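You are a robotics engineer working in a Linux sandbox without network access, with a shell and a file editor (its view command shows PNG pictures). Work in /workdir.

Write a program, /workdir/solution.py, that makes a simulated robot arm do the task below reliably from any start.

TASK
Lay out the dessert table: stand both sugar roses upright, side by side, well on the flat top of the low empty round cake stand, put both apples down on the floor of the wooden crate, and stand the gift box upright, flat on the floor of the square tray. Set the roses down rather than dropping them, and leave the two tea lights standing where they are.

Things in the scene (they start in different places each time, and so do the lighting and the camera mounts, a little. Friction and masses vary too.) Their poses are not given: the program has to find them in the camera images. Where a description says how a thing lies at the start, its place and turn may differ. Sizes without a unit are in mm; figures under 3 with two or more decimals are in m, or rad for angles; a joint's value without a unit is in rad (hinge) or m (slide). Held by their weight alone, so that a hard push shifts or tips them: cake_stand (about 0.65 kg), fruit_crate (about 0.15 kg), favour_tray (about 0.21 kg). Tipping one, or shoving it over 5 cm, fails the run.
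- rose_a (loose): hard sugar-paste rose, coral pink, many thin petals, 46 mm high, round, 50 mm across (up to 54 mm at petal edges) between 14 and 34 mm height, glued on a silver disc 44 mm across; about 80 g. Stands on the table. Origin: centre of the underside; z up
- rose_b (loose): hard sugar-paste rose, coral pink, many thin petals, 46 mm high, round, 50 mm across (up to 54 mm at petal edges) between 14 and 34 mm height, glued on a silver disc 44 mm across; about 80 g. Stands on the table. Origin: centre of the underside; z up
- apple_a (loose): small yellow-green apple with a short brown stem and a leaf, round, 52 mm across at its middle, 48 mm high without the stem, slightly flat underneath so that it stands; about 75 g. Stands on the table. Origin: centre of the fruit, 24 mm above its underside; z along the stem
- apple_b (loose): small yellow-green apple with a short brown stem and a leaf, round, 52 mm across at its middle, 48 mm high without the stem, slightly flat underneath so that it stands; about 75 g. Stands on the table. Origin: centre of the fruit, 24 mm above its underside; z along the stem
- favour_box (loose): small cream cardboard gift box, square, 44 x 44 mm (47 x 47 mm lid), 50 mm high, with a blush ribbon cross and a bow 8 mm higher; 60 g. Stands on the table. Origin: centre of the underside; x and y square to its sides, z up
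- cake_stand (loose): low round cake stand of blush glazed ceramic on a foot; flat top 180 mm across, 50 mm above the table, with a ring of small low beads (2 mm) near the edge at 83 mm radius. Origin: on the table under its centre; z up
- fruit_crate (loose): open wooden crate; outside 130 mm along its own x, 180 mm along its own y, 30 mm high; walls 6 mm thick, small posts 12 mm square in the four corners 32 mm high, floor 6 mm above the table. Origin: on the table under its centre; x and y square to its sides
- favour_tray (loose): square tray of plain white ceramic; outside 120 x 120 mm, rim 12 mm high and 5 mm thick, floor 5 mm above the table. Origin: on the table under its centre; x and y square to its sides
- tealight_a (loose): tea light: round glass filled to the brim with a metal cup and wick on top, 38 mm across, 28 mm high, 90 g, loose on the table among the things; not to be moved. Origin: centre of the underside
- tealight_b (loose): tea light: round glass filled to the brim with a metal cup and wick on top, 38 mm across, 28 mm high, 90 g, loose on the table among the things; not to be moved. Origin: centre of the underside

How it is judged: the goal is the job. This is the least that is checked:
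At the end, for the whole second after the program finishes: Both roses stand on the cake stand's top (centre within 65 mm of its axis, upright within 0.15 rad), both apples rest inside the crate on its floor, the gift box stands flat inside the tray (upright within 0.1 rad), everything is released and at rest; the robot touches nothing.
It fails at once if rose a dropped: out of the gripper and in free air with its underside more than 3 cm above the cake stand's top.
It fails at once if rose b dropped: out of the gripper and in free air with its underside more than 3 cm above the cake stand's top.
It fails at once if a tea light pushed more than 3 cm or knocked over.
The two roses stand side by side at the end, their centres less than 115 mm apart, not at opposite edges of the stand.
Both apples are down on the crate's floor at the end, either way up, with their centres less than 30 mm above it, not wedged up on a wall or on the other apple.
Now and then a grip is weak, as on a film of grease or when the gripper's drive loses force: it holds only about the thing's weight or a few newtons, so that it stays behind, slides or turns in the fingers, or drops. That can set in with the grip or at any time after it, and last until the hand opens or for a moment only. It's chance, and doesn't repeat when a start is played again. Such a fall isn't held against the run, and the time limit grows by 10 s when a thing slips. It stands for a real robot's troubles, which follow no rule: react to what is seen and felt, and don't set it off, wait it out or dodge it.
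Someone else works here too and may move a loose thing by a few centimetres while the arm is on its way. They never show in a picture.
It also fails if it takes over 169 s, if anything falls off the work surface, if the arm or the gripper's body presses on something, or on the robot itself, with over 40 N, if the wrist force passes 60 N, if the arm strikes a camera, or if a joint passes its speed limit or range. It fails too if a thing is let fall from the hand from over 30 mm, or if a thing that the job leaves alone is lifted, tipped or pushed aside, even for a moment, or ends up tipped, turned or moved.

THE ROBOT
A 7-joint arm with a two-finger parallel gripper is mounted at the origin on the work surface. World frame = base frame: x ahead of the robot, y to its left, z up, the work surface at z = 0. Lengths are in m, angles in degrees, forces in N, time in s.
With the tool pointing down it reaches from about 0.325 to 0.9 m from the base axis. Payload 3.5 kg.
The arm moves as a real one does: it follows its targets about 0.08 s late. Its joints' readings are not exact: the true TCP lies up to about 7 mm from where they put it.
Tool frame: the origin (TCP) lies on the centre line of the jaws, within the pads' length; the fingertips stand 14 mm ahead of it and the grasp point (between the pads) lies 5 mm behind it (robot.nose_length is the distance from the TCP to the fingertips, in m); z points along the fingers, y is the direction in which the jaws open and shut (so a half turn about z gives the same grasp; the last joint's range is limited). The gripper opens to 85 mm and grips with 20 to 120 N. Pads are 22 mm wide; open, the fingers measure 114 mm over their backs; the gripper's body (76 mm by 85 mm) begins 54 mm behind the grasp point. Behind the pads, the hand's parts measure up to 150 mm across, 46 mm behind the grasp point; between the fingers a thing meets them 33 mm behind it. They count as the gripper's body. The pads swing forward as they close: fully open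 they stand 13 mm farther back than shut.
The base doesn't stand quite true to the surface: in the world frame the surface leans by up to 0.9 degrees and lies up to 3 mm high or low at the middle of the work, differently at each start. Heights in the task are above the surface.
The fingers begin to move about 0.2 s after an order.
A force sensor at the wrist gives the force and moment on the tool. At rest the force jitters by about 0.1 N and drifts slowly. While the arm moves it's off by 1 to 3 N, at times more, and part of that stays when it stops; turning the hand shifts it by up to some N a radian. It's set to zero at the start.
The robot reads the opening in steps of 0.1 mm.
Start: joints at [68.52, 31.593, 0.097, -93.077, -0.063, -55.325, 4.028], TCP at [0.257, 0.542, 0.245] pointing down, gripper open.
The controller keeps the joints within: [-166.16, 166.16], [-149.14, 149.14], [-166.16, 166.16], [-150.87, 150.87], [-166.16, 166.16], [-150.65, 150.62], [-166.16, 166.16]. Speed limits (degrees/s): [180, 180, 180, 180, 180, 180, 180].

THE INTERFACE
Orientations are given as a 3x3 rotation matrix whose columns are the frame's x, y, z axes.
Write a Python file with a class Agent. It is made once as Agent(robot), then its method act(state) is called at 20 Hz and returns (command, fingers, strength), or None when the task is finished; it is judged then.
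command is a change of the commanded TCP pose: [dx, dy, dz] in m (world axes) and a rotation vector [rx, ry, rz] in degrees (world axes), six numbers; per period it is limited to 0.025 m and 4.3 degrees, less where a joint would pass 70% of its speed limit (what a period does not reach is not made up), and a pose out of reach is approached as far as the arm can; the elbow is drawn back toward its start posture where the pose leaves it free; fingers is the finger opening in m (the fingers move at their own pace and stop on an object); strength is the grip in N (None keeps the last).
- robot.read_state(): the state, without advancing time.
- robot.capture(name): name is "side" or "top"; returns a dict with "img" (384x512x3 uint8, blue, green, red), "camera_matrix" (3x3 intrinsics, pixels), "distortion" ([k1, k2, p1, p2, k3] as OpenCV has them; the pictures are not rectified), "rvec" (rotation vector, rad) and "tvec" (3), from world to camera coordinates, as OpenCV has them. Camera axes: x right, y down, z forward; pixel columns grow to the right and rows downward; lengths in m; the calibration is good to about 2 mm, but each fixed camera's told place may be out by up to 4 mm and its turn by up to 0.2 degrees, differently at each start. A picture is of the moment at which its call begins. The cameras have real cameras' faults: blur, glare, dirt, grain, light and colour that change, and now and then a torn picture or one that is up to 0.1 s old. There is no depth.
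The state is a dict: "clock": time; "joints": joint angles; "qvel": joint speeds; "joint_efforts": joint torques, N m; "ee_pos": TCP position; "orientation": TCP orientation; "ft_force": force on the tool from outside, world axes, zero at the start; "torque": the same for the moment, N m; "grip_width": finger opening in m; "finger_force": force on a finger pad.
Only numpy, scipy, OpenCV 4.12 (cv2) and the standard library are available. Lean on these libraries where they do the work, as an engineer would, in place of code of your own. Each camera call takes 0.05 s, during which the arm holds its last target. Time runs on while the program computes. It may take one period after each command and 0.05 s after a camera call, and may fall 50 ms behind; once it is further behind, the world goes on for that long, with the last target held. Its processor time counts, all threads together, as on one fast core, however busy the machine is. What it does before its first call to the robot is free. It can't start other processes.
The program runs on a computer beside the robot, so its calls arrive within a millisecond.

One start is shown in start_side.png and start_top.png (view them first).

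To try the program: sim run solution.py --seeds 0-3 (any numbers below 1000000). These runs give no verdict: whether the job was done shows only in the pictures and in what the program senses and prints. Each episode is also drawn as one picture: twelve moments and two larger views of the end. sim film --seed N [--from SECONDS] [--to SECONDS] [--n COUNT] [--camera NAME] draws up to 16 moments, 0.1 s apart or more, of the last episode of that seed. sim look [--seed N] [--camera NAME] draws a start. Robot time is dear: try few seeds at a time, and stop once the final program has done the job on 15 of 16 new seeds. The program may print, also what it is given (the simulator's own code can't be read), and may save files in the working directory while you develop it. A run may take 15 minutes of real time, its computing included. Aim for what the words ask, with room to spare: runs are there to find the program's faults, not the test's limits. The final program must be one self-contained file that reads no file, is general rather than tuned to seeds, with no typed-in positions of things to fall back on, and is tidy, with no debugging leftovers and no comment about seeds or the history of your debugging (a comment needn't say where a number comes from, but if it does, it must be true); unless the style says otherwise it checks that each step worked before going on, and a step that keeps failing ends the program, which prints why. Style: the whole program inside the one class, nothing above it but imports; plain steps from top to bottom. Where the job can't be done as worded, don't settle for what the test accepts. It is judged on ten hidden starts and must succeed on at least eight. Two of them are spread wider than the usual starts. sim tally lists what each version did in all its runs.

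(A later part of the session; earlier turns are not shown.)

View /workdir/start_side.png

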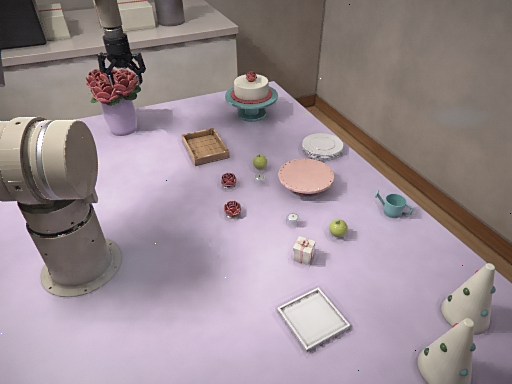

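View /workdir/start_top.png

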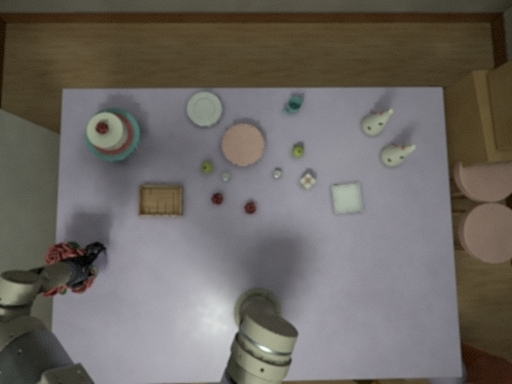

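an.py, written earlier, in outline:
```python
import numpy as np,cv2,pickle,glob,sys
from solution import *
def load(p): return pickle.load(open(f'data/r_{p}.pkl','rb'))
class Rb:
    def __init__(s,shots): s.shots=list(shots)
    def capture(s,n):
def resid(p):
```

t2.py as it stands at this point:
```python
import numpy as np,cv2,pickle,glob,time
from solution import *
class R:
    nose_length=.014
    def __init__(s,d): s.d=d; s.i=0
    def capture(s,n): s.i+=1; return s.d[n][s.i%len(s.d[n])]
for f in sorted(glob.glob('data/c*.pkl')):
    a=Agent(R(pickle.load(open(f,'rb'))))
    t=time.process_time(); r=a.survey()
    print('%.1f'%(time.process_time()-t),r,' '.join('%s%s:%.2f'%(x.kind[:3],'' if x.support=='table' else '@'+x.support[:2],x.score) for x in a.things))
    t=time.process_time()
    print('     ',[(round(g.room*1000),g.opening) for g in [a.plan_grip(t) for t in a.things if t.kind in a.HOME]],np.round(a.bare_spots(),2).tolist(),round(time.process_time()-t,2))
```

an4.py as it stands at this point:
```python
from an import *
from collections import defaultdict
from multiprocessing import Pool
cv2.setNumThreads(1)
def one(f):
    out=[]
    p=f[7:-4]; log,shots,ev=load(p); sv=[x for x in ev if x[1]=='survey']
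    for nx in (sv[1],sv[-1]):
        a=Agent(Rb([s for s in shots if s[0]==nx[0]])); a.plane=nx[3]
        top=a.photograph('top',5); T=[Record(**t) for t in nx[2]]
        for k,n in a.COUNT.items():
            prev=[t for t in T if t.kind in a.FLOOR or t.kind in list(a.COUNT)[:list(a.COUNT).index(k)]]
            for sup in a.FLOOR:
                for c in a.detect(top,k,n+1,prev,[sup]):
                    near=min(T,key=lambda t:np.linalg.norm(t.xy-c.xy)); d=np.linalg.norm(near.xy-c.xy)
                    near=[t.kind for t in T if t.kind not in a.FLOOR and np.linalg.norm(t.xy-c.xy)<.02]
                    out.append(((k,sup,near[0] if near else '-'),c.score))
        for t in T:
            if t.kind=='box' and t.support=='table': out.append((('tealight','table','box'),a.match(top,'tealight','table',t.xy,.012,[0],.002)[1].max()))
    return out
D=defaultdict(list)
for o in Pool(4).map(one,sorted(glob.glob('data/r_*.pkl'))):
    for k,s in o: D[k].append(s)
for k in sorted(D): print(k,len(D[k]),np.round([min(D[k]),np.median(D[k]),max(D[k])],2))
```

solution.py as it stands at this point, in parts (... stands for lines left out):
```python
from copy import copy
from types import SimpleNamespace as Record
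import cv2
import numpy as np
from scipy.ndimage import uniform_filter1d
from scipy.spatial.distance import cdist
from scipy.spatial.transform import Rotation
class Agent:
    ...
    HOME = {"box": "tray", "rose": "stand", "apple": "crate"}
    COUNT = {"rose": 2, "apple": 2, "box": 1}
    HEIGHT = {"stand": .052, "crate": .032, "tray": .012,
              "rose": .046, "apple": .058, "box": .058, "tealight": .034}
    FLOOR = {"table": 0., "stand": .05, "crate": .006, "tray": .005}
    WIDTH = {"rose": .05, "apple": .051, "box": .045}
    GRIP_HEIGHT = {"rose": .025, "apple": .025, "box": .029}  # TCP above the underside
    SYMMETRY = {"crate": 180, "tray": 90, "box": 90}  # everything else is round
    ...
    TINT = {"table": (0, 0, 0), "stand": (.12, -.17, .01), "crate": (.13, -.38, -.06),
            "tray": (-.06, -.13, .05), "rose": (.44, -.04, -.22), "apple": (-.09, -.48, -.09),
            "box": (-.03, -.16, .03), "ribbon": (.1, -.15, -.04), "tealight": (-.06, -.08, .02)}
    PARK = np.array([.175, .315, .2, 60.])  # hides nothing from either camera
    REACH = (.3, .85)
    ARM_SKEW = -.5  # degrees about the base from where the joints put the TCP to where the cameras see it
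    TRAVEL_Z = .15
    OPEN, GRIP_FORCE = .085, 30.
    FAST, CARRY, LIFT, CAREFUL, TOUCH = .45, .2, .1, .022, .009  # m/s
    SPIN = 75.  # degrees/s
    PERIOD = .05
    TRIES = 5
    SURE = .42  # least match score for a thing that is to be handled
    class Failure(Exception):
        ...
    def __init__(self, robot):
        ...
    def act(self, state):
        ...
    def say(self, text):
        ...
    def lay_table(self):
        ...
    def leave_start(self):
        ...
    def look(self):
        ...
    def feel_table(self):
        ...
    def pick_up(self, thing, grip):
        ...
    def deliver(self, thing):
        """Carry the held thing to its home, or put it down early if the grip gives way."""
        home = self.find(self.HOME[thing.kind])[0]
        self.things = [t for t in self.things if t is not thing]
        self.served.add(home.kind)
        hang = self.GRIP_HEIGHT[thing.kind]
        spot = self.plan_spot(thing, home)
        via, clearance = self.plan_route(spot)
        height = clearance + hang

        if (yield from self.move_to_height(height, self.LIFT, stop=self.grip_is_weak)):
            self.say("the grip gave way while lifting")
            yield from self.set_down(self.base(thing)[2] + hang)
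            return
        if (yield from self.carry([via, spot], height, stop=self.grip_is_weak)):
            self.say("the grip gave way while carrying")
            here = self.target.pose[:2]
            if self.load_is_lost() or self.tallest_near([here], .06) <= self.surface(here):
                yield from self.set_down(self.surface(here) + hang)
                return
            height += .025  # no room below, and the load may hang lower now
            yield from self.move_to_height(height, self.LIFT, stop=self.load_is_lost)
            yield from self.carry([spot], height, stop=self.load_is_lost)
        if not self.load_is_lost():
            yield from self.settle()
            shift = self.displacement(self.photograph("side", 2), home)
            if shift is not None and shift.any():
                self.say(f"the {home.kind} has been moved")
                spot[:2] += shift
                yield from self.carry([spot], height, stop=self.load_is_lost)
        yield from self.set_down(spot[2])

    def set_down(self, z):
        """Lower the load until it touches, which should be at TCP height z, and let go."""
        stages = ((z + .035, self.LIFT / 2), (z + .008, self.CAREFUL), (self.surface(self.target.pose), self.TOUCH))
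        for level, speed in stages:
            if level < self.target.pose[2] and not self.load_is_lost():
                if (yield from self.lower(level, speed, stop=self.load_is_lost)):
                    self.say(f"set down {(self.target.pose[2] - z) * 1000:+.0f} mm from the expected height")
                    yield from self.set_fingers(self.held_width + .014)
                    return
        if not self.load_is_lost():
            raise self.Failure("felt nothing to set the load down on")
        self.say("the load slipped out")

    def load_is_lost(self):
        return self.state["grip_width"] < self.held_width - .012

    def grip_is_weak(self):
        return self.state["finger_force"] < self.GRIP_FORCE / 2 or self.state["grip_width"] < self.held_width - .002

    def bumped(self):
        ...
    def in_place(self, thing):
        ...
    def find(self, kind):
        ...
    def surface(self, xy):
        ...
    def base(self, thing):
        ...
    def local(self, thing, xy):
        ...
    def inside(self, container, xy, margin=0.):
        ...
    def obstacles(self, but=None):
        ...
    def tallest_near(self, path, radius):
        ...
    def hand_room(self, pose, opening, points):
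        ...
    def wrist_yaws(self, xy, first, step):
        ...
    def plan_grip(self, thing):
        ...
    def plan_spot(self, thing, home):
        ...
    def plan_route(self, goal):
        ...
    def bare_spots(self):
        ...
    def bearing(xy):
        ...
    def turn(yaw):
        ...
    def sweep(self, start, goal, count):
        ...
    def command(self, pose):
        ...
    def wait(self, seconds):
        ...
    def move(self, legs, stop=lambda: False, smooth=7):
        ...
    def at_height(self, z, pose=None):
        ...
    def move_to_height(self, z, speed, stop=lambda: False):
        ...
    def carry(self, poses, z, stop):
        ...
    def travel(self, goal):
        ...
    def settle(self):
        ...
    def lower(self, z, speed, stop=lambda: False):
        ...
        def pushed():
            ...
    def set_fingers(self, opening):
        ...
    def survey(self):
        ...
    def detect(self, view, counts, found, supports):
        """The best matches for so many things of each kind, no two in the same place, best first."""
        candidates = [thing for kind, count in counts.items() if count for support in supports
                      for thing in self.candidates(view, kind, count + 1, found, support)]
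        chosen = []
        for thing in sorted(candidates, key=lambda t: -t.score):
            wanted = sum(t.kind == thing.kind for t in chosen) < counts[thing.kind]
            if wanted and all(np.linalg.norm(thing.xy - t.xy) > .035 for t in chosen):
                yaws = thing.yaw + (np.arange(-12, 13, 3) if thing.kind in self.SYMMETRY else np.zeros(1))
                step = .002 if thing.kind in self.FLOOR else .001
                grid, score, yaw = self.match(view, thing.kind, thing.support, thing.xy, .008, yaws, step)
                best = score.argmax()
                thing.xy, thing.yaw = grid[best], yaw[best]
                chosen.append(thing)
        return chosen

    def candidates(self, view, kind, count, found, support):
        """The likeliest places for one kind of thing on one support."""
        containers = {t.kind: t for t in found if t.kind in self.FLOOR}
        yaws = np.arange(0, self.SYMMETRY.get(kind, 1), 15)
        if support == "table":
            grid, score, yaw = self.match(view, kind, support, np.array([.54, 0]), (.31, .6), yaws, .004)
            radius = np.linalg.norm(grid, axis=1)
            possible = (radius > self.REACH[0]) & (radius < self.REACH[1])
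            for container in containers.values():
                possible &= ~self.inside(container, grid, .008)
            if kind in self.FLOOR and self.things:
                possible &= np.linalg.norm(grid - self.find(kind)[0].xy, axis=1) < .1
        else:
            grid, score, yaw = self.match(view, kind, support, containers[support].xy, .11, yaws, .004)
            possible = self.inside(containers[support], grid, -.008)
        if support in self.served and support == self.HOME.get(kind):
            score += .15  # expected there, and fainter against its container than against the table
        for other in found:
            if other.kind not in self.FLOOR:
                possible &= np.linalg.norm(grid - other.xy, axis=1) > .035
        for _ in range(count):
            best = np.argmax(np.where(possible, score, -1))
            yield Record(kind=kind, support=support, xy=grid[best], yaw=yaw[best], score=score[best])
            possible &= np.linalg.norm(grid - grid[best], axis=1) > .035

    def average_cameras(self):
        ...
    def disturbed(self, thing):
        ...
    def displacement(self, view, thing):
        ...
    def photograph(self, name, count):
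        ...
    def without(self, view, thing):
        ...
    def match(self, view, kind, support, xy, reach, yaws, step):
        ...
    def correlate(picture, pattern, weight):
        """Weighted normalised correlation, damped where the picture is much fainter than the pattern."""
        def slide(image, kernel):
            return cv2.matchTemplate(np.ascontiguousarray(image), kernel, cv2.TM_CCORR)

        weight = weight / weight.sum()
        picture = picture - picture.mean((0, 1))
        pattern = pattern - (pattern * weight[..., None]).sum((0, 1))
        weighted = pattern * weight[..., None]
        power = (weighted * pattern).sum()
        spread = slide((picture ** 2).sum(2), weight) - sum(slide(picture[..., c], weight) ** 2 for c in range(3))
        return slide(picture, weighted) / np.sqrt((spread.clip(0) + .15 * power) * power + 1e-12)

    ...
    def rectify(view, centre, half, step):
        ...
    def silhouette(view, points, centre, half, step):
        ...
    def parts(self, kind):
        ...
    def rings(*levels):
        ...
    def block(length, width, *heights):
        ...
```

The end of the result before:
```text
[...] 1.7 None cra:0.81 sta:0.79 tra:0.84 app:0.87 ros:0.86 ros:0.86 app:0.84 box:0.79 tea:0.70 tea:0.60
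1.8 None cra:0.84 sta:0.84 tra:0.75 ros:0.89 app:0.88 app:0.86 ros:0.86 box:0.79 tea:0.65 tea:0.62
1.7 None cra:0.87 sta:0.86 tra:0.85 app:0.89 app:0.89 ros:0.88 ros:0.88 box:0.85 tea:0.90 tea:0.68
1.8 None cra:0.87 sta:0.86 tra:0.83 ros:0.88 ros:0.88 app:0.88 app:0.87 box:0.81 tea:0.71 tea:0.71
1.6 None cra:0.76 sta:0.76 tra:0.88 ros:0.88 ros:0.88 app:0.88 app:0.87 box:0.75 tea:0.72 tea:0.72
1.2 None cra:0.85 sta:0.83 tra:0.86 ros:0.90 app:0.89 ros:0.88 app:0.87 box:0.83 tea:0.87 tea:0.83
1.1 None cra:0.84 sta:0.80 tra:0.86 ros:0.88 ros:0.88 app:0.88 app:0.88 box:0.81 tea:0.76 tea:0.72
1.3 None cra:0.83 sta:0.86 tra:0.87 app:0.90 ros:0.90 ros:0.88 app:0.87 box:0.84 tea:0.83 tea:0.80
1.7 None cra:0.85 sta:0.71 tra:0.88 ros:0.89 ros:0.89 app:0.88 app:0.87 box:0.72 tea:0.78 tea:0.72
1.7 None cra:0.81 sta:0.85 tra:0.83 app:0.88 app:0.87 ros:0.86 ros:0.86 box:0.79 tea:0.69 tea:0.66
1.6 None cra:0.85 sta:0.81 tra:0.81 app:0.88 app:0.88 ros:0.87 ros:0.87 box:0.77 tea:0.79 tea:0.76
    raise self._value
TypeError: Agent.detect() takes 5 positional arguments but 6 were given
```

```bash
cd /workdir; python3 - <<'E'
s=open('solution.py').read()
def rep(a,b,n=1):
    global s
    assert s.count(a)==n,(a,s.count(a))
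    s=s.replace(a,b)
rep('''        stages = ((z + .035, self.LIFT / 2), (z + .008, self.CAREFUL), (self.surface(self.target.pose), self.TOUCH))
''','''        stages = [(z + .008, self.CAREFUL), (self.surface(self.target.pose), self.TOUCH)]
        if not self.load_has_slid():
            stages.insert(0, (z + .035, self.LIFT / 2))
''')
rep('''        return self.state["grip_width"] < self.held_width - .012
''','''        return self.state["grip_width"] < .005

    def load_has_slid(self):
        return self.state["grip_width"] < self.held_width - .002
''')
rep(''' / 2 or self.state["grip_width"] < self.held_width - .002''',''' / 2 or self.load_has_slid()''')
rep('''            self.say("the grip gave way while carrying")
            here = self.target.pose[:2]
            if self.load_is_lost() or self.tallest_near''','''            self.say("the grip gave way while carrying")
            here = self.target.pose[:2]
            if self.tallest_near''')
open('solution.py','w').write(s)
E
sed -i 's/a.detect(top,k,n+1,prev,\[sup\])/a.detect(top,{k:n+1},prev,[sup])/' an4.py; python3 an4.py | grep -e table -e "'box', 'tray'"
cat > noprobe.py <<'E'

_B3=Agent
class Agent(_B3):
    def feel_table(s):
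        yield from s.wait(.05)
    def plan_grip(s,t):
        g=super().plan_grip(t); g.merit+=t.kind=='rose'; return g
    def in_place(s,t):
        return t.kind!='rose' or super().in_place(t)
    def displacement(s,v,t):
        r=super().displacement(v,t); print('     ',t.kind,r); return r
E
cat solution.py hook.py noprobe.py > dev.py; sim run dev.py --seeds 3,8,9 > o.txt;  cut -c1-200 o.txt; cat solution.py hook.py drop.py > dev.py; sim run dev.py --seeds 11,12 | cut -c1-200
```

```text
('apple', 'table', '-') 14 [0.17 0.28 0.32]
('apple', 'table', 'apple') 22 [0.86 0.88 0.9 ]
('apple', 'table', 'box') 11 [0.41 0.45 0.52]
('apple', 'table', 'tealight') 19 [0.16 0.29 0.36]
('box', 'table', '-') 26 [0.23 0.31 0.37]
('box', 'table', 'box') 11 [0.71 0.79 0.85]
('box', 'table', 'tealight') 7 [0.21 0.24 0.31]
('box', 'tray', '-') 33 [0.05 0.1  0.31]
('box', 'tray', 'box') 11 [0.42 0.54 0.66]
('rose', 'table', '-') 44 [0.15 0.21 0.39]
('rose', 'table', 'rose') 22 [0.65 0.88 0.91]
('tealight', 'table', 'box') 11 [0.28 0.32 0.37]
seed 3: ran (38.28 s, 2.08 s of it while the program computed)
  peaks (forces smoothed over 0.04 s; joint_speed as a share of its limit): {'wrist_N': 11.8, 'joint_speed': 0.37}; upsets: ['rose_a was moved 25 mm at 5.2 s']
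  printed:
      2.2    survey 1.8s None cra:0.76 sta:0.75 tra:0.88 ros:0.88 ros:0.88 app:0.88 app:0.87 box:0.75 tea:0.73 tea:0.70
      3.2    survey 1.9s None cra:0.76 sta:0.75 tra:0.88 ros:0.88 ros:0.88 app:0.88 app:0.87 box:0.75 tea:0.73 tea:0.72
      3.2 s  picking the rose at [ 0.413 -0.138]
          rose [0. 0.]
          rose None
          stand [0. 0.]
     16.5 s  set down +1 mm from the expected height
     18.7    survey 1.8s None cra:0.76 sta:0.75 tra:0.87 ros@st:0.98 app:0.88 app:0.87 ros:0.87 box:0.75 tea:0.73 tea:0.71
     18.7 s  picking the rose at [ 0.489 -0.066]
          rose [0. 0.]
          tealight [0. 0.]
          stand [0. 0.]
     34.1 s  set down +1 mm from the expected height
     36.1    survey 1.7s None cra:0.76 sta:0.76 tra:0.88 ros@st:0.98 ros@st:0.96 app:0.88 app:0.87 box:0.76 tea:0.72 tea:0.72
     36.1 s  finished: everything is in place
    saved 10824
seed 8: ran (43.89 s, 2.14 s of it while the program computed)
  peaks (forces smoothed over 0.04 s; joint_speed as a share of its limit): {'wrist_N': 7.89, 'joint_speed': 0.37}; upsets: ['rose_a was moved 16 mm at 4.4 s']
  printed:
      1.6    survey 1.8s None cra:0.83 sta:0.87 tra:0.87 app:0.90 ros:0.90 ros:0.88 app:0.88 box:0.84 tea:0.84 tea:0.82
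      2.6    survey 1.5s None cra:0.83 sta:0.86 tra:0.87 ros:0.90 app:0.90 app:0.87 ros:0.87 box:0.84 tea:0.83 tea:0.82
      2.6 s  picking the rose at [0.388 0.188]
          rose [0.009 0.012]
      5.4 s  something has been moved; looking again
      7.2    survey 1.8s None cra:0.83 sta:0.86 tra:0.87 app:0.90 ros:0.89 ros:0.87 app:0.87 box:0.84 tea:0.83 tea:0.82
      7.2 s  picking the rose at [0.398 0.2  ]
          rose [0. 0.]
          apple [0. 0.]
          stand [0. 0.]
     19.8 s  set down +0 mm from the expected height
     22.3    survey 1.6s None cra:0.83 sta:0.86 tra:0.87 ros@st:0.98 app:0.90 app:0.87 ros:0.87 box:0.83 tea:0.83 tea:0.82
     22.3 s  picking the rose at [ 0.398 -0.231]
          tray [0. 0.]
          rose [0. 0.]
          stand [0. 0.]
     39.4 s  set down -0 mm from the expected height
     41.9    survey 1.3s None cra:0.83 sta:0.87 tra:0.87 ros@st:0.97 ros@st:0.97 app:0.90 app:0.87 box:0.83 tea:0.82 tea:0.82
     41.9 s  finished: everything is in place
    saved 10825
seed 9: stopped at 61.13 s: the program stopped with an error, or used up its computing time (61.13 s, 5.93 s of it while the program computed)
  peaks (forces smoothed over 0.04 s; joint_speed as a share of its limit): {'wrist_N': 9.56, 'joint_speed': 0.36}; upsets: ['rose_a was moved 22 mm at 5.5 s']
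  printed:
    Traceback (most recent call last):
      File "/workdir/dev.py", line 686, in act
        pickle.dump((s.log,s.shots,s.ev),open('/workdir/data/r_%d.pkl'%os.getpid(),'wb')); print('saved',os.getpid())
        ~~~~~~~~~~~^^^^^^^^^^^^^^^^^^^^^^^^^^^^^^^^^^^^^^^^^^^^^^^^^^^^^^^^^^^^^^^^^^^^^^
    OSError: [Errno 27] File too large
      2.2    survey 1.8s None cra:0.80 sta:0.85 tra:0.83 ros:0.87 app:0.87 app:0.86 ros:0.83 box:0.72 tea:0.70 tea:0.66
      3.1    survey 1.5s None cra:0.80 sta:0.85 tra:0.83 ros:0.87 app:0.87 app:0.86 ros:0.84 box:0.72 tea:0.71 tea:0.68
      3.1 s  picking the rose at [ 0.36  -0.228]
          rose [-0.021 -0.012]
      6.3 s  something has been moved; looking again
      8.8    survey 2.0s box cra:0.80 sta:0.85 tra:0.83 ros:0.87 app:0.87 app:0.86 ros:0.84 box:0.72 tea:0.71 tea:0.68
     10.3    survey 1.9s box cra:0.80 sta:0.85 tra:0.83 ros:0.87 app:0.87 app:0.86 ros:0.84 box:0.72 tea:0.71 tea:0.68
     11.8    survey 2.0s box cra:0.80 sta:0.85 tra:0.83 ros:0.87 app:0.87 app:0.86 ros:0.84 box:0.72 tea:0.71 tea:0.68
     13.3    survey 1.4s None cra:0.80 sta:0.85 tra:0.83 ros:0.89 app:0.87 app:0.86 ros:0.83 box:0.72 tea:0.66 tea:0.66
     13.3 s  picking the rose at [ 0.341 -0.239]
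          rose None
     16.6 s  something has been moved; looking again
     19.0    survey 1.9s box cra:0.80 sta:0.85 tra:0.83 ros:0.89 app:0.87 app:0.86 ros:0.83 box:0.72 tea:0.66 tea:0.66
     20.5    survey 1.8s box cra:0.80 sta:0.85 tra:0.83 ros:0.89 app:0.87 app:0.86 ros:0.83 box:0.72 tea:0.66 tea:0.66
     21.8    survey 1.8s None cra:0.80 sta:0.85 tra:0.84 ros:0.88 app:0.87 app:0.86 ros:0.83 box:0.72 tea:0.68 tea:0.64
     21.8 s  picking the rose at [ 0.341 -0.239]
          stand [0. 0.]
     34.0 s  set down +0 mm from the expected height
     38.0    survey 1.5s box cra:0.80 sta:0.85 tra:0.84 app:0.87 app:0.86 ros:0.83 box:0.72 tea:0.68 tea:0.64
     39.4    survey 1.8s None cra:0.80 sta:0.85 tra:0.83 ros@st:0.99 app:0.87 app:0.86 ros:0.83 box:0.72 tea:0.72 tea:0.68
     39.4 s  picking the rose at [0.634 0.282]
          crate [0. 0.]
          rose [0. 0.]
          stand [0. 0.]
     55.6 s  set down +5 mm from the expected height
     59.5    survey 1.4s box cra:0.80 sta:0.85 tra:0.83 ros@st:0.99 app:0.87 app:0.86 box:0.72 tea:0.72 tea:0.68
     60.7    survey 1.1s None cra:0.80 sta:0.86 tra:0.83 ros@st:0.97 ros@st:0.97 app:0.87 app:0.86 box:0.72 tea:0.68 tea:0.68
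     60.7 s  finished: everything is in place
seed 3 drawn, picture: /workdir/pics/film_34_3.png
seed 8 drawn, picture: /workdir/pics/film_34_8.png
seed 9 drawn, picture: /workdir/pics/film_34_9.png
3 run
seed 11: ran (137.67 s, 4.78 s of it while the program computed)
  peaks (forces smoothed over 0.04 s; joint_speed as a share of its limit): {'wrist_N': 18.46, 'joint_speed': 0.42}
  printed:
      2.2    survey 2.3s None cra:0.78 sta:0.70 tra:0.74 app:0.85 app:0.85 ros:0.79 ros:0.77 box:0.56 tea:0.76 tea:0.71
     21.2    survey 1.7s None cra:0.78 sta:0.69 tra:0.75 app:0.84 app:0.84 ros:0.79 ros:0.78 box:0.51 tea:0.77 tea:0.63
     21.2 s  picking the apple at [ 0.629 -0.313]
    DROP [ 0.541 -0.438  0.078]
    DROP [ 0.537 -0.445  0.078]
    DROP [ 0.531 -0.452  0.078]
     31.6 s  the grip gave way while carrying
     32.1 s  the load slipped out
     35.7    survey 1.8s None cra:0.74 sta:0.74 tra:0.78 app:0.85 app@cr:0.81 ros:0.80 ros:0.78 box:0.70 tea:0.77 tea:0.75
     35.7 s  picking the apple at [0.514 0.226]
     42.6 s  the grip gave way while lifting
     44.8 s  set down -14 mm from the expected height
     47.5    survey 1.6s None cra:0.74 sta:0.81 tra:0.79 app:0.86 app@cr:0.80 ros:0.79 ros:0.78 box:0.70 tea:0.72 tea:0.71
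     47.5 s  picking the apple at [0.514 0.223]
     63.8 s  set down +1 mm from the expected height
     68.0    survey 2.0s None cra:0.71 sta:0.68 tra:0.72 app@cr:0.94 app@cr:0.80 ros:0.78 ros:0.77 box:0.66 tea:0.74 tea:0.65
     68.0 s  picking the rose at [0.568 0.122]
    DROP [ 0.567 -0.029  0.097]
    DROP [ 0.564 -0.039  0.097]
     77.0 s  the grip gave way while carrying
     79.9 s  set down +23 mm from the expected height
     82.7    survey 1.4s None cra:0.70 sta:0.77 tra:0.76 app@cr:0.93 ros@st:0.92 ros:0.77 app@cr:0.77 box:0.67 tea:0.64 tea:0.59
     82.7 s  picking the box at [ 0.43  -0.194]
    DROP [ 0.43  -0.195  0.137]
    DROP [ 0.43  -0.195  0.14 ]
     93.0 s  the grip gave way while carrying
     93.4 s  the load slipped out
     95.4    survey 2.0s None cra:0.71 sta:0.72 tra:0.71 app@cr:0.95 ros@st:0.94 app@cr:0.80 ros:0.78 box:0.62 tea:0.76 tea:0.66
     95.4 s  picking the box at [ 0.423 -0.251]
    115.1 s  set down -8 mm from the expected height
    117.5    survey 1.3s None cra:0.70 sta:0.74 tra:0.69 app@cr:0.96 ros@st:0.93 box@tr:0.92 app@cr:0.81 ros:0.79 tea:0.75 tea:0.75
    117.5 s  picking the rose at [0.454 0.106]
    132.2 s  set down +1 mm from the expected height
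    135.3    survey 1.8s None cra:0.71 sta:0.73 tra:0.68 app@cr:0.93 ros@st:0.91 ros@st:0.91 box@tr:0.88 app@cr:0.78 tea:0.75 tea:0.60
    135.3 s  finished: everything is in place
    saved 23196
seed 12: ran (126.17 s, 4.17 s of it while the program computed)
  peaks (forces smoothed over 0.04 s; joint_speed as a share of its limit): {'wrist_N': 16.58, 'joint_speed': 0.37}
  printed:
      1.6    survey 1.8s None cra:0.85 sta:0.81 tra:0.81 app:0.88 app:0.88 ros:0.87 ros:0.86 box:0.78 tea:0.79 tea:0.76
     19.4    survey 1.8s None cra:0.85 sta:0.81 tra:0.81 app:0.88 app:0.87 ros:0.87 ros:0.87 box:0.78 tea:0.79 tea:0.76
     19.4 s  picking the apple at [0.554 0.113]
    DROP [0.586 0.215 0.092]
    DROP [0.588 0.225 0.092]
    DROP [0.589 0.234 0.092]
     28.5 s  the grip gave way while carrying
     29.0 s  the load slipped out
     30.7    survey 1.3s None cra:0.78 sta:0.81 tra:0.81 app:0.87 ros:0.86 ros:0.86 app:0.80 box:0.78 tea:0.79 tea:0.76
     30.7 s  picking the rose at [ 0.502 -0.085]
    DROP [ 0.566 -0.098  0.108]
    DROP [ 0.575 -0.1    0.107]
     39.9 s  the grip gave way while carrying
     40.3 s  the load slipped out
     42.6    survey 1.5s None cra:0.78 sta:0.81 tra:0.81 ros:0.87 app:0.82 app:0.80 box:0.78 ros:0.64 tea:0.79 tea:0.76
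     42.6 s  picking the box at [ 0.425 -0.096]
    DROP [ 0.477 -0.366  0.066]
    DROP [ 0.477 -0.366  0.066]
     52.7 s  set down +28 mm from the expected height
     56.4    survey 1.7s None cra:0.78 sta:0.81 tra:0.59 ros:0.86 app:0.82 app:0.80 ros:0.64 box@tr:0.59 tea:0.79 tea:0.77
     56.4 s  picking the rose at [0.533 0.267]
     69.1 s  set down +1 mm from the expected height
     72.3    survey 1.8s None cra:0.79 sta:0.80 tra:0.59 ros@st:0.96 app:0.82 app:0.80 ros:0.64 box@tr:0.59 tea:0.80 tea:0.77
     72.3 s  picking the apple at [0.598 0.301]
     85.1 s  set down +1 mm from the expected height
     87.7    survey 2.0s None cra:0.77 sta:0.80 tra:0.59 ros@st:0.96 app@cr:0.84 app:0.82 ros:0.64 box@tr:0.58 tea:0.80 tea:0.76
     87.7 s  picking the apple at [ 0.631 -0.101]
    104.2 s  set down +1 mm from the expected height
    106.7    survey 1.5s None cra:0.74 sta:0.80 tra:0.59 ros@st:0.95 app@cr:0.81 app@cr:0.79 ros:0.77 box@tr:0.58 tea:0.80 tea:0.76
    106.7 s  picking the rose at [ 0.591 -0.129]
    121.1 s  set down +1 mm from the expected height
    124.1    survey 1.3s None cra:0.74 sta:0.80 tra:0.59 ros@st:0.95 ros@st:0.85 app@cr:0.81 app@cr:0.79 box@tr:0.58 tea:0.79 tea:0.76
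    124.1 s  finished: everything is in place
    saved 23197
seed 11 drawn, picture: /workdir/pics/film_36_11.png
seed 12 drawn, picture: /workdir/pics/film_36_12.png
2 run
```

```bash
cd /workdir; python3 - <<'E'
from an import *
im=[]
for p,ii in ((23196,(5,6,7,-1)),(23197,(3,-2,-1))):
  log,shots,ev=load(p); sv=[x for x in ev if x[1]=='survey']
  for i in ii:
    e=sv[i]; im.append(np.hstack([crop(shots,e[0],c,t['xy'],.025+(t['support']=='stand')*.05,16,8) for k in('rose','box') for t in e[2] if t['kind']==k for c in('top','side')]))
cv2.imwrite('a.png',np.vstack(im))
E
cat > stop.py <<'E'

_B4=Agent
class Agent(_B4):
    def survey(s):
        r=super().survey()
        if r or s.state['clock']>14: raise s.Failure('dev')
        return r
E
cat solution.py hook.py noprobe.py stop.py > dev.py; sim run dev.py --seeds 9 | cut -c1-200
```

View /workdir/a.png

```text
seed 9: ran (5.32 s, 0.97 s of it while the program computed)
  peaks (forces smoothed over 0.04 s; joint_speed as a share of its limit): {'wrist_N': 1.54, 'joint_speed': 0.36}
  printed:
      2.2    survey 1.8s None cra:0.80 sta:0.85 tra:0.83 ros:0.87 app:0.87 app:0.86 ros:0.83 box:0.72 tea:0.70 tea:0.66
      3.1    survey 2.2s box cra:0.80 sta:0.85 tra:0.83 ros:0.87 app:0.87 app:0.86 ros:0.83 box:0.72 tea:0.70 tea:0.66
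      3.1 s  giving up: dev
    saved 2153
seed 9 drawn, picture: /workdir/pics/film_37_9.png
1 run
```

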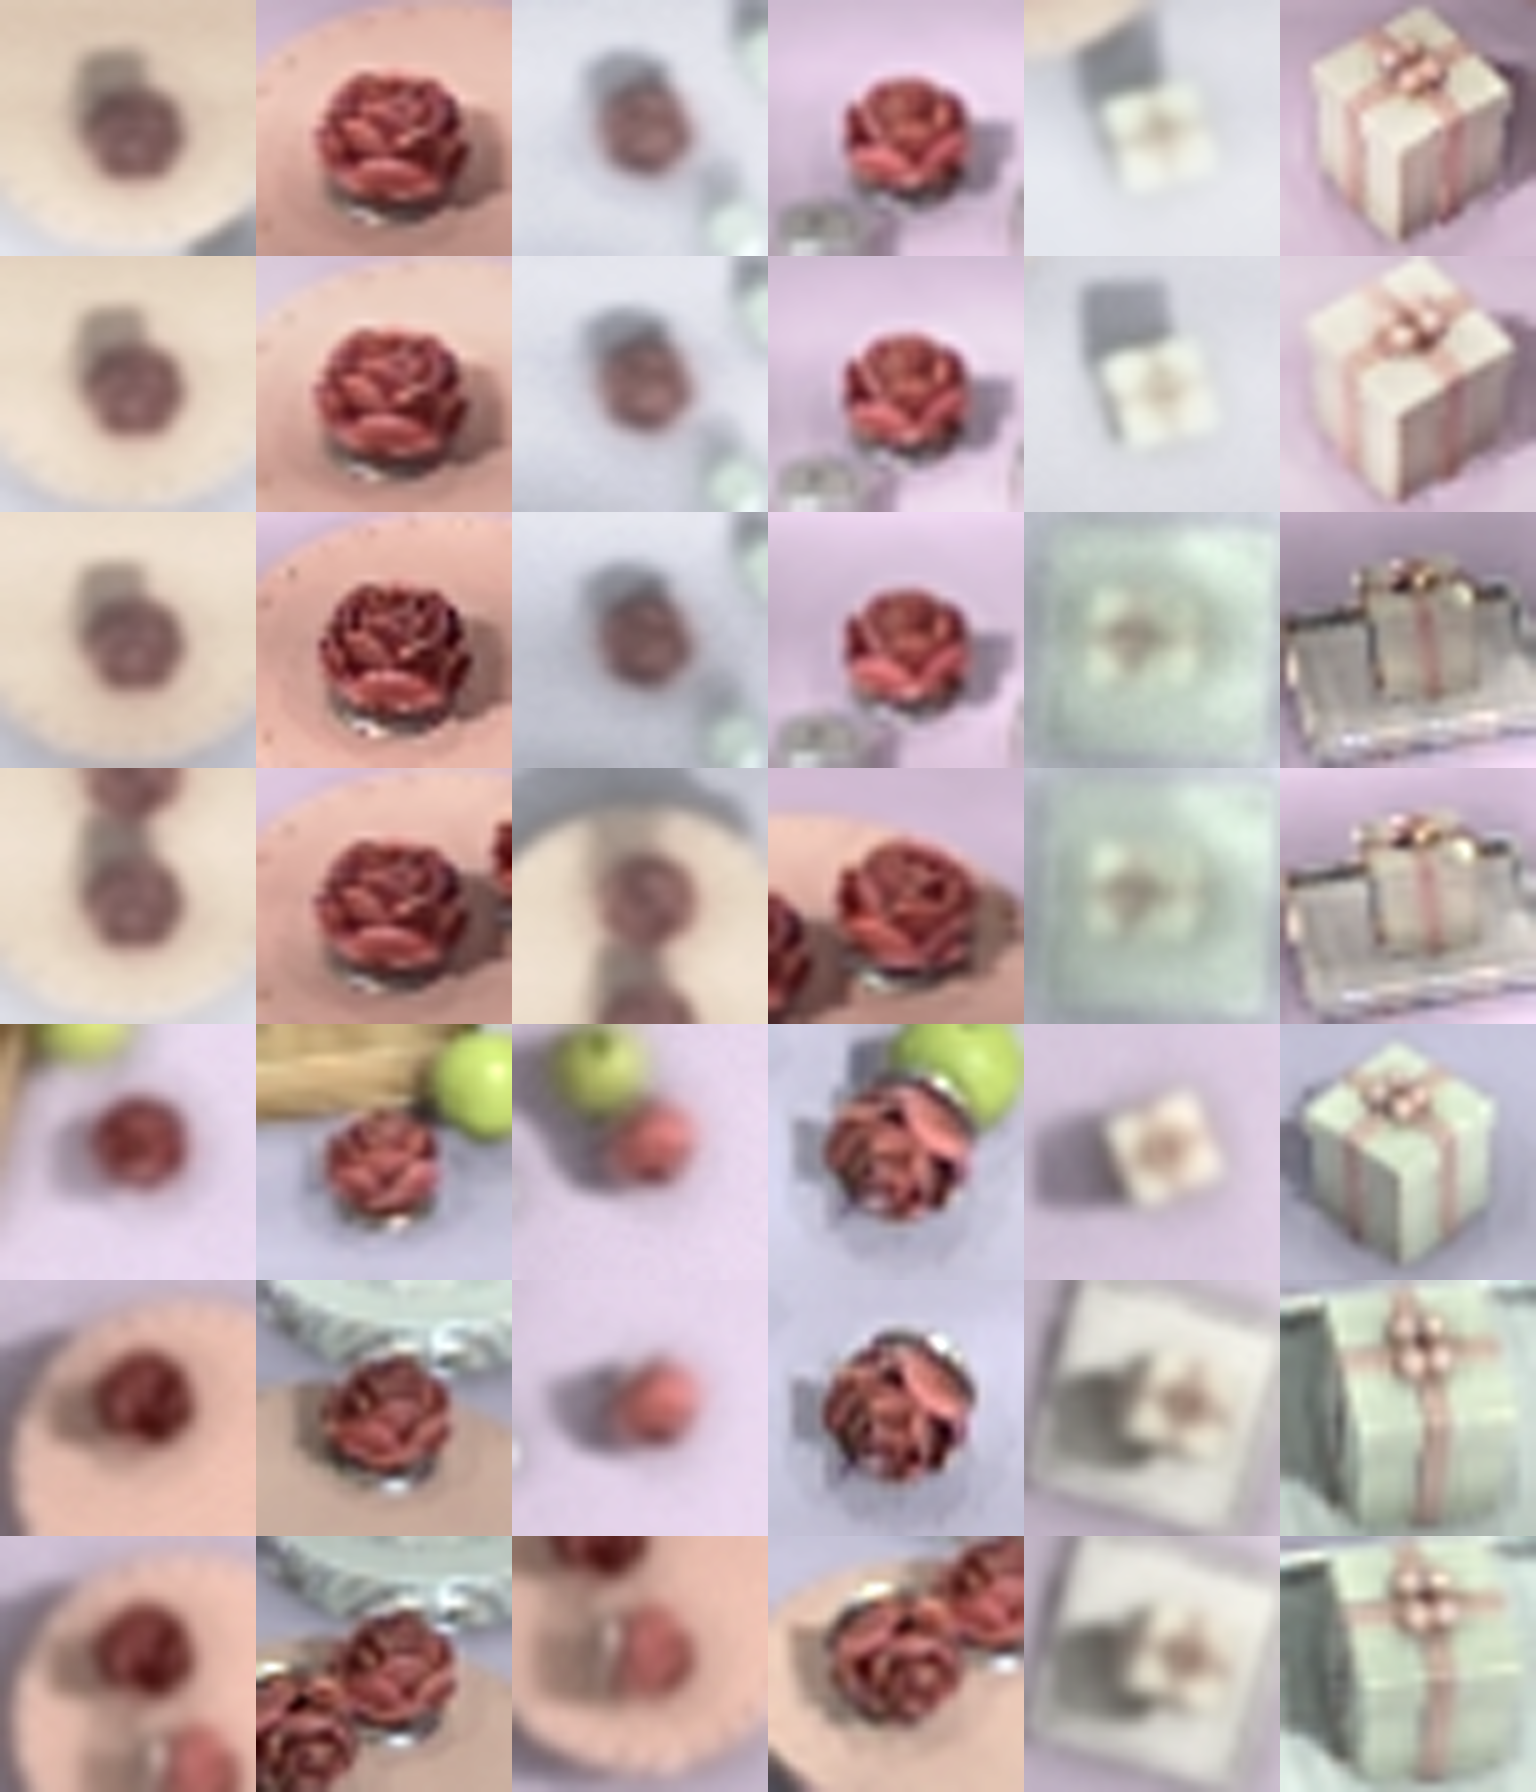

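```bash
cd /workdir; python3 - <<'E'
from an import *
log,shots,ev=load(2153); sv=[x for x in ev if x[1]=='survey']
for e in sv:
    a=Agent(Rb([s for s in shots if s[0]==e[0]]))
    top=a.photograph('top',5); side=a.photograph('side',3); C=[Record(**t) for t in sv[0][2][:3]]
    for v in (top,side): print([(t.kind,t.support,t.xy.round(3),round(float(t.score),2)) for t in a.detect(v,{'box':3},C,a.FLOOR)])
    print([(t.kind,t.support,t.xy.round(3),round(float(t.score),2)) for t in a.detect(top,a.COUNT,C,a.FLOOR)])
    a=Agent(Rb([s for s in shots if s[0]==e[0]])); print(a.survey())
print([(t.kind,t.xy,t.yaw) for t in C])
cv2.imwrite('a.png',cv2.resize(np.hstack([shots[8][2]['img'],shots[-1][2]['img']]),None,fx=2,fy=2))
E
```

View /workdir/a.png

```text
[('box', 'table', array([ 0.649, -0.221]), 0.74), ('box', 'table', array([0.467, 0.193]), 0.72), ('box', 'table', array([0.519, 0.029]), 0.72)]
[('box', 'table', array([0.513, 0.036]), 0.56), ('box', 'table', array([ 0.643, -0.215]), 0.55), ('box', 'table', array([0.824, 0.242]), 0.38)]
[('rose', 'table', array([ 0.364, -0.23 ]), 0.87), ('apple', 'table', array([ 0.65 , -0.222]), 0.87), ('apple', 'table', array([0.521, 0.029]), 0.86), ('rose', 'table', array([0.637, 0.28 ]), 0.83), ('box', 'table', array([0.467, 0.193]), 0.72)]
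None
[('box', 'table', array([ 0.649, -0.222]), 0.74), ('box', 'table', array([0.519, 0.029]), 0.72), ('box', 'table', array([0.467, 0.193]), 0.71)]
[('box', 'table', array([0.516, 0.036]), 0.57), ('box', 'table', array([ 0.643, -0.215]), 0.55), ('box', 'table', array([0.824, 0.242]), 0.37)]
[('apple', 'table', array([ 0.65 , -0.223]), 0.87), ('rose', 'table', array([ 0.364, -0.23 ]), 0.87), ('apple', 'table', array([0.521, 0.029]), 0.86), ('rose', 'table', array([0.637, 0.28 ]), 0.84), ('box', 'crate', array([0.522, 0.319]), 0.15)]
box
[('crate', array([0.52032954, 0.34579979]), np.int64(165)), ('stand', array([ 0.47032954, -0.43620021]), np.float64(0.0)), ('tray', array([0.69432954, 0.04379979]), np.int64(12))]
```

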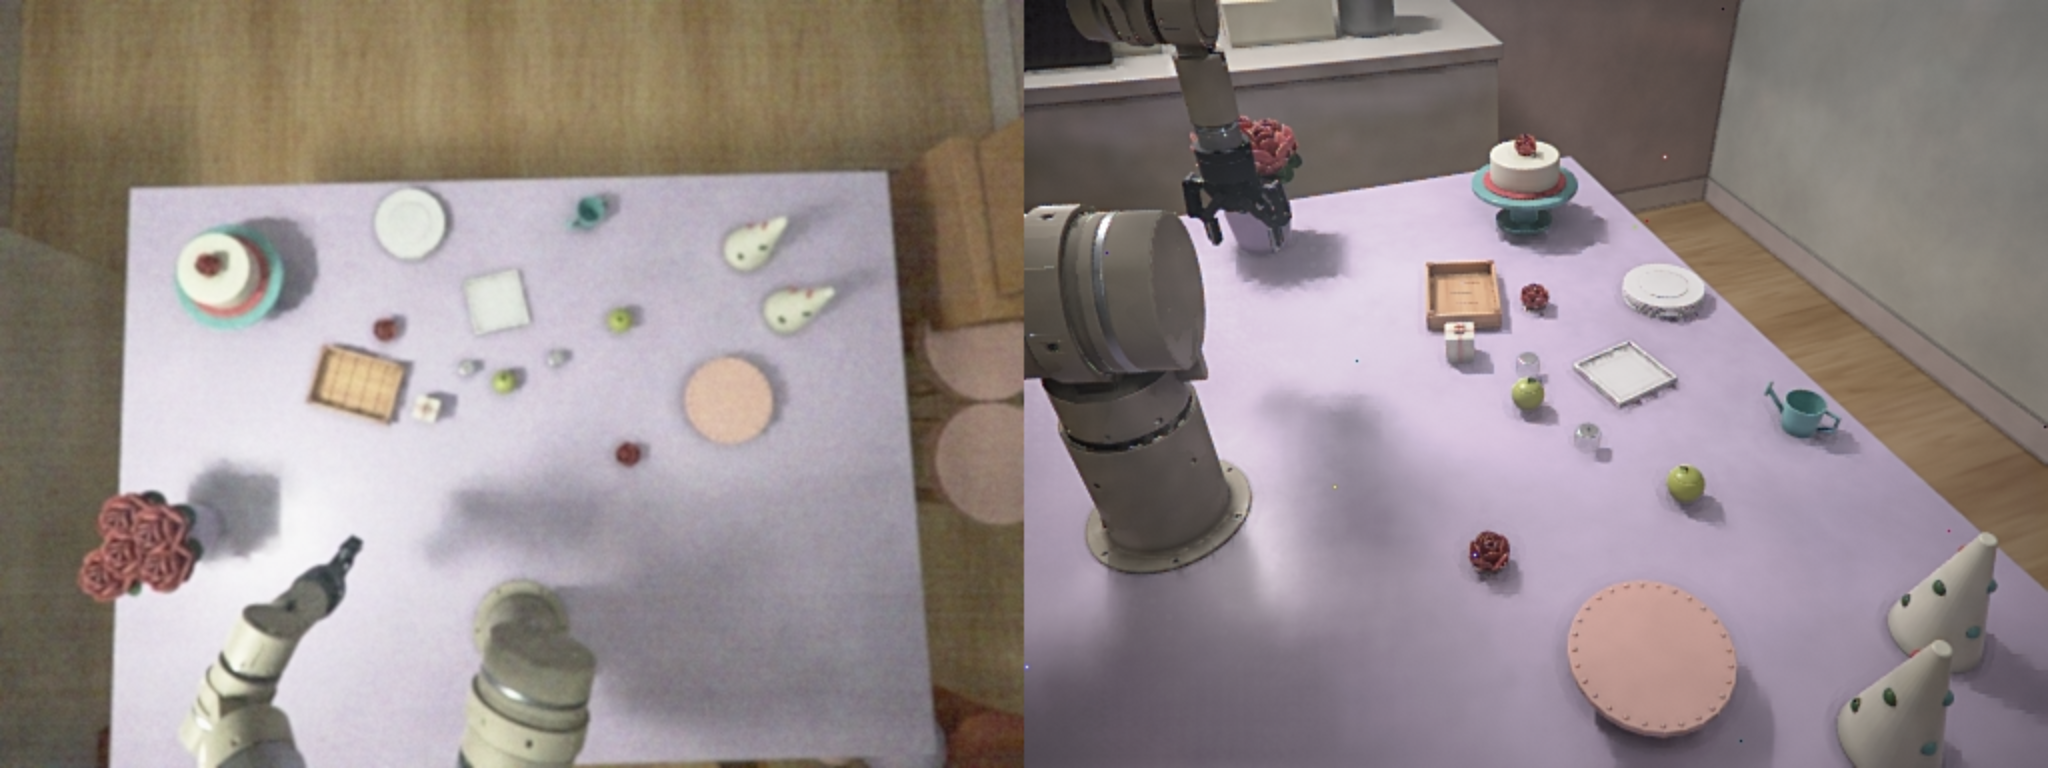

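```bash
cd /workdir; python3 - <<'E'
s=open('solution.py').read()
def rep(a,b,n=1):
    global s
    assert s.count(a)==n,(a,s.count(a))
    s=s.replace(a,b)
rep('self.candidates(view, kind, count + 1, found, support)','self.candidates(view, kind, found, support)')
rep('def candidates(self, view, kind, count, found, support)','def candidates(self, view, kind, found, support)')
rep('''        for _ in range(count):
            best =''','''        for _ in range(6):
            best =''')
rep('''        return slide(picture, weighted) / np.sqrt((spread.clip(0) + .15 * power) * power + 1e-12)
''','''        gain = slide(picture, weighted) / (power + 1e-9)
        return np.minimum(gain, 1.8) / np.sqrt(spread.clip(0) / (power + 1e-9) + .15)
''')
rep('damped where the picture is much fainter than the pattern','damped where the picture is far fainter or stronger than the pattern')
open('solution.py','w').write(s)
E
python3 t2.py | grep -v '^  '; python3 an4.py | grep -v "'-'"
cat > an5.py <<'E'
from an import *
from multiprocessing import Pool
cv2.setNumThreads(1)
class A(Agent):
    lying=False
    TINT=dict(Agent.TINT,disc=(-.04,-.08,0))
    def parts(s,k):
        P=super().parts(k)
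        if s.lying:
            h={'rose':.023,'box':.025}[k]; r={'rose':.025,'box':.023}[k]
            P=[(t,np.c_[p[:,2]-h,p[:,1],r-p[:,0]]) for t,p in P]
            if k=='box': P=[P[0],('ribbon',s.block(50,7,47)),P[3]]
        return P
def one(f):
    out=[]
    p=f[7:-4]; log,shots,ev=load(p); sv=[x for x in ev if x[1]=='survey']
    for nx in (sv[0],sv[3],sv[-2],sv[-1]) if len(sv)>3 else ():
        a=A(Rb([s for s in shots if s[0]==nx[0]])); a.plane=nx[3]
        top=a.photograph('top',5); side=a.photograph('side',3); T=[Record(**t) for t in nx[2]]
        for v in (top,side): v.tint[...,2]*=1
        for t in T:
            if t.kind in('rose','box'):
                r=[]
                for v in (top,side):
                    a.lying=False; u=a.match(v,t.kind,t.support,t.xy,.014,[t.yaw],.002)[1].max()
                    a.lying=True; g,s,y=a.match(v,t.kind,t.support,t.xy,.014,np.arange(0,360,20) if t.kind=='rose' else t.yaw+np.arange(0,360,90),.002)
                    r+=[u,s.max()-u,y[s.argmax()]]
                out.append((t.kind,p,nx[0],t.support,np.round(r,3)))
    return out
np.set_printoptions(suppress=True)
O=sum(Pool(4).map(one,sorted(glob.glob('data/r_*.pkl'))),[])
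for k in('rose','box'):
    o=sorted([x for x in O if x[0]==k],key=lambda x:-x[4][1]); print(len(o),np.median([x[4] for x in o],0))
    for x in o[:10]+[x for x in o if x[1]=='23197' and k=='rose']: print(*x)
E
python3 an5.py
```

```text
2.1 None cra:0.67 sta:0.87 tra:0.85 app:0.88 app:0.88 ros:0.88 box:0.84 ros:0.66 tea:0.80 tea:0.79
1.4 None cra:0.83 sta:0.86 tra:0.84 ros:0.89 app:0.89 app:0.88 ros:0.86 box:0.84 tea:0.89 tea:0.73
1.9 None cra:0.79 sta:0.74 tra:0.77 app:0.85 app:0.84 ros:0.79 ros:0.78 box:0.67 tea:0.72 tea:0.63
2.0 None cra:0.88 sta:0.58 tra:0.86 app:0.88 ros:0.86 app:0.83 box:0.81 ros:0.75 tea:0.79 tea:0.78
1.9 None cra:0.81 sta:0.79 tra:0.84 app:0.87 ros:0.86 ros:0.86 app:0.84 box:0.79 tea:0.70 tea:0.60
1.6 None cra:0.84 sta:0.84 tra:0.75 ros:0.89 app:0.88 app:0.86 ros:0.86 box:0.79 tea:0.65 tea:0.62
1.3 None cra:0.87 sta:0.86 tra:0.85 app:0.89 app:0.89 ros:0.88 ros:0.88 box:0.85 tea:0.90 tea:0.68
1.3 None cra:0.87 sta:0.86 tra:0.83 ros:0.88 ros:0.88 app:0.88 app:0.87 box:0.81 tea:0.71 tea:0.71
1.6 None cra:0.76 sta:0.76 tra:0.88 ros:0.88 ros:0.88 app:0.88 app:0.87 box:0.75 tea:0.72 tea:0.72
1.4 None cra:0.85 sta:0.83 tra:0.86 ros:0.90 app:0.89 ros:0.88 app:0.87 box:0.83 tea:0.87 tea:0.83
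1.2 None cra:0.84 sta:0.80 tra:0.86 ros:0.88 ros:0.88 app:0.88 app:0.88 box:0.81 tea:0.76 tea:0.72
1.2 None cra:0.83 sta:0.86 tra:0.87 app:0.90 ros:0.90 ros:0.88 app:0.87 box:0.84 tea:0.83 tea:0.80
1.2 None cra:0.85 sta:0.71 tra:0.88 ros:0.89 ros:0.89 app:0.88 app:0.87 box:0.72 tea:0.78 tea:0.72
1.2 None cra:0.81 sta:0.85 tra:0.83 app:0.88 app:0.87 ros:0.86 ros:0.86 box:0.79 tea:0.69 tea:0.66
1.2 None cra:0.85 sta:0.81 tra:0.81 app:0.88 app:0.88 ros:0.87 ros:0.87 box:0.77 tea:0.79 tea:0.76
multiprocessing.pool.RemoteTraceback: 
"""
Traceback (most recent call last):
  File "/workdir/an4.py", line 7, in one
    p=f[7:-4]; log,shots,ev=load(p); sv=[x for x in ev if x[1]=='survey']
                            ~~~~^^^
  File "/workdir/an.py", line 3, in load
    def load(p): return pickle.load(open(f'data/r_{p}.pkl','rb'))
                        ~~~~~~~~~~~^^^^^^^^^^^^^^^^^^^^^^^^^^^^^^
_pickle.UnpicklingError: pickle data was truncated
"""

The above exception was the direct cause of the following exception:

Traceback (most recent call last):
  File "/workdir/an4.py", line 22, in <module>
    for o in Pool(4).map(one,sorted(glob.glob('data/r_*.pkl'))):
             ~~~~~~~~~~~^^^^^^^^^^^^^^^^^^^^^^^^^^^^^^^^^^^^^^^
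_pickle.UnpicklingError: pickle data was truncated
multiprocessing.pool.RemoteTraceback: 
"""
Traceback (most recent call last):
  File "/workdir/an5.py", line 16, in one
    p=f[7:-4]; log,shots,ev=load(p); sv=[x for x in ev if x[1]=='survey']
                            ~~~~^^^
  File "/workdir/an.py", line 3, in load
    def load(p): return pickle.load(open(f'data/r_{p}.pkl','rb'))
                        ~~~~~~~~~~~^^^^^^^^^^^^^^^^^^^^^^^^^^^^^^
_pickle.UnpicklingError: pickle data was truncated
"""

The above exception was the direct cause of the following exception:

Traceback (most recent call last):
  File "/workdir/an5.py", line 31, in <module>
    O=sum(Pool(4).map(one,sorted(glob.glob('data/r_*.pkl'))),[])
          ~~~~~~~~~~~^^^^^^^^^^^^^^^^^^^^^^^^^^^^^^^^^^^^^^^
_pickle.UnpicklingError: pickle data was truncated
```

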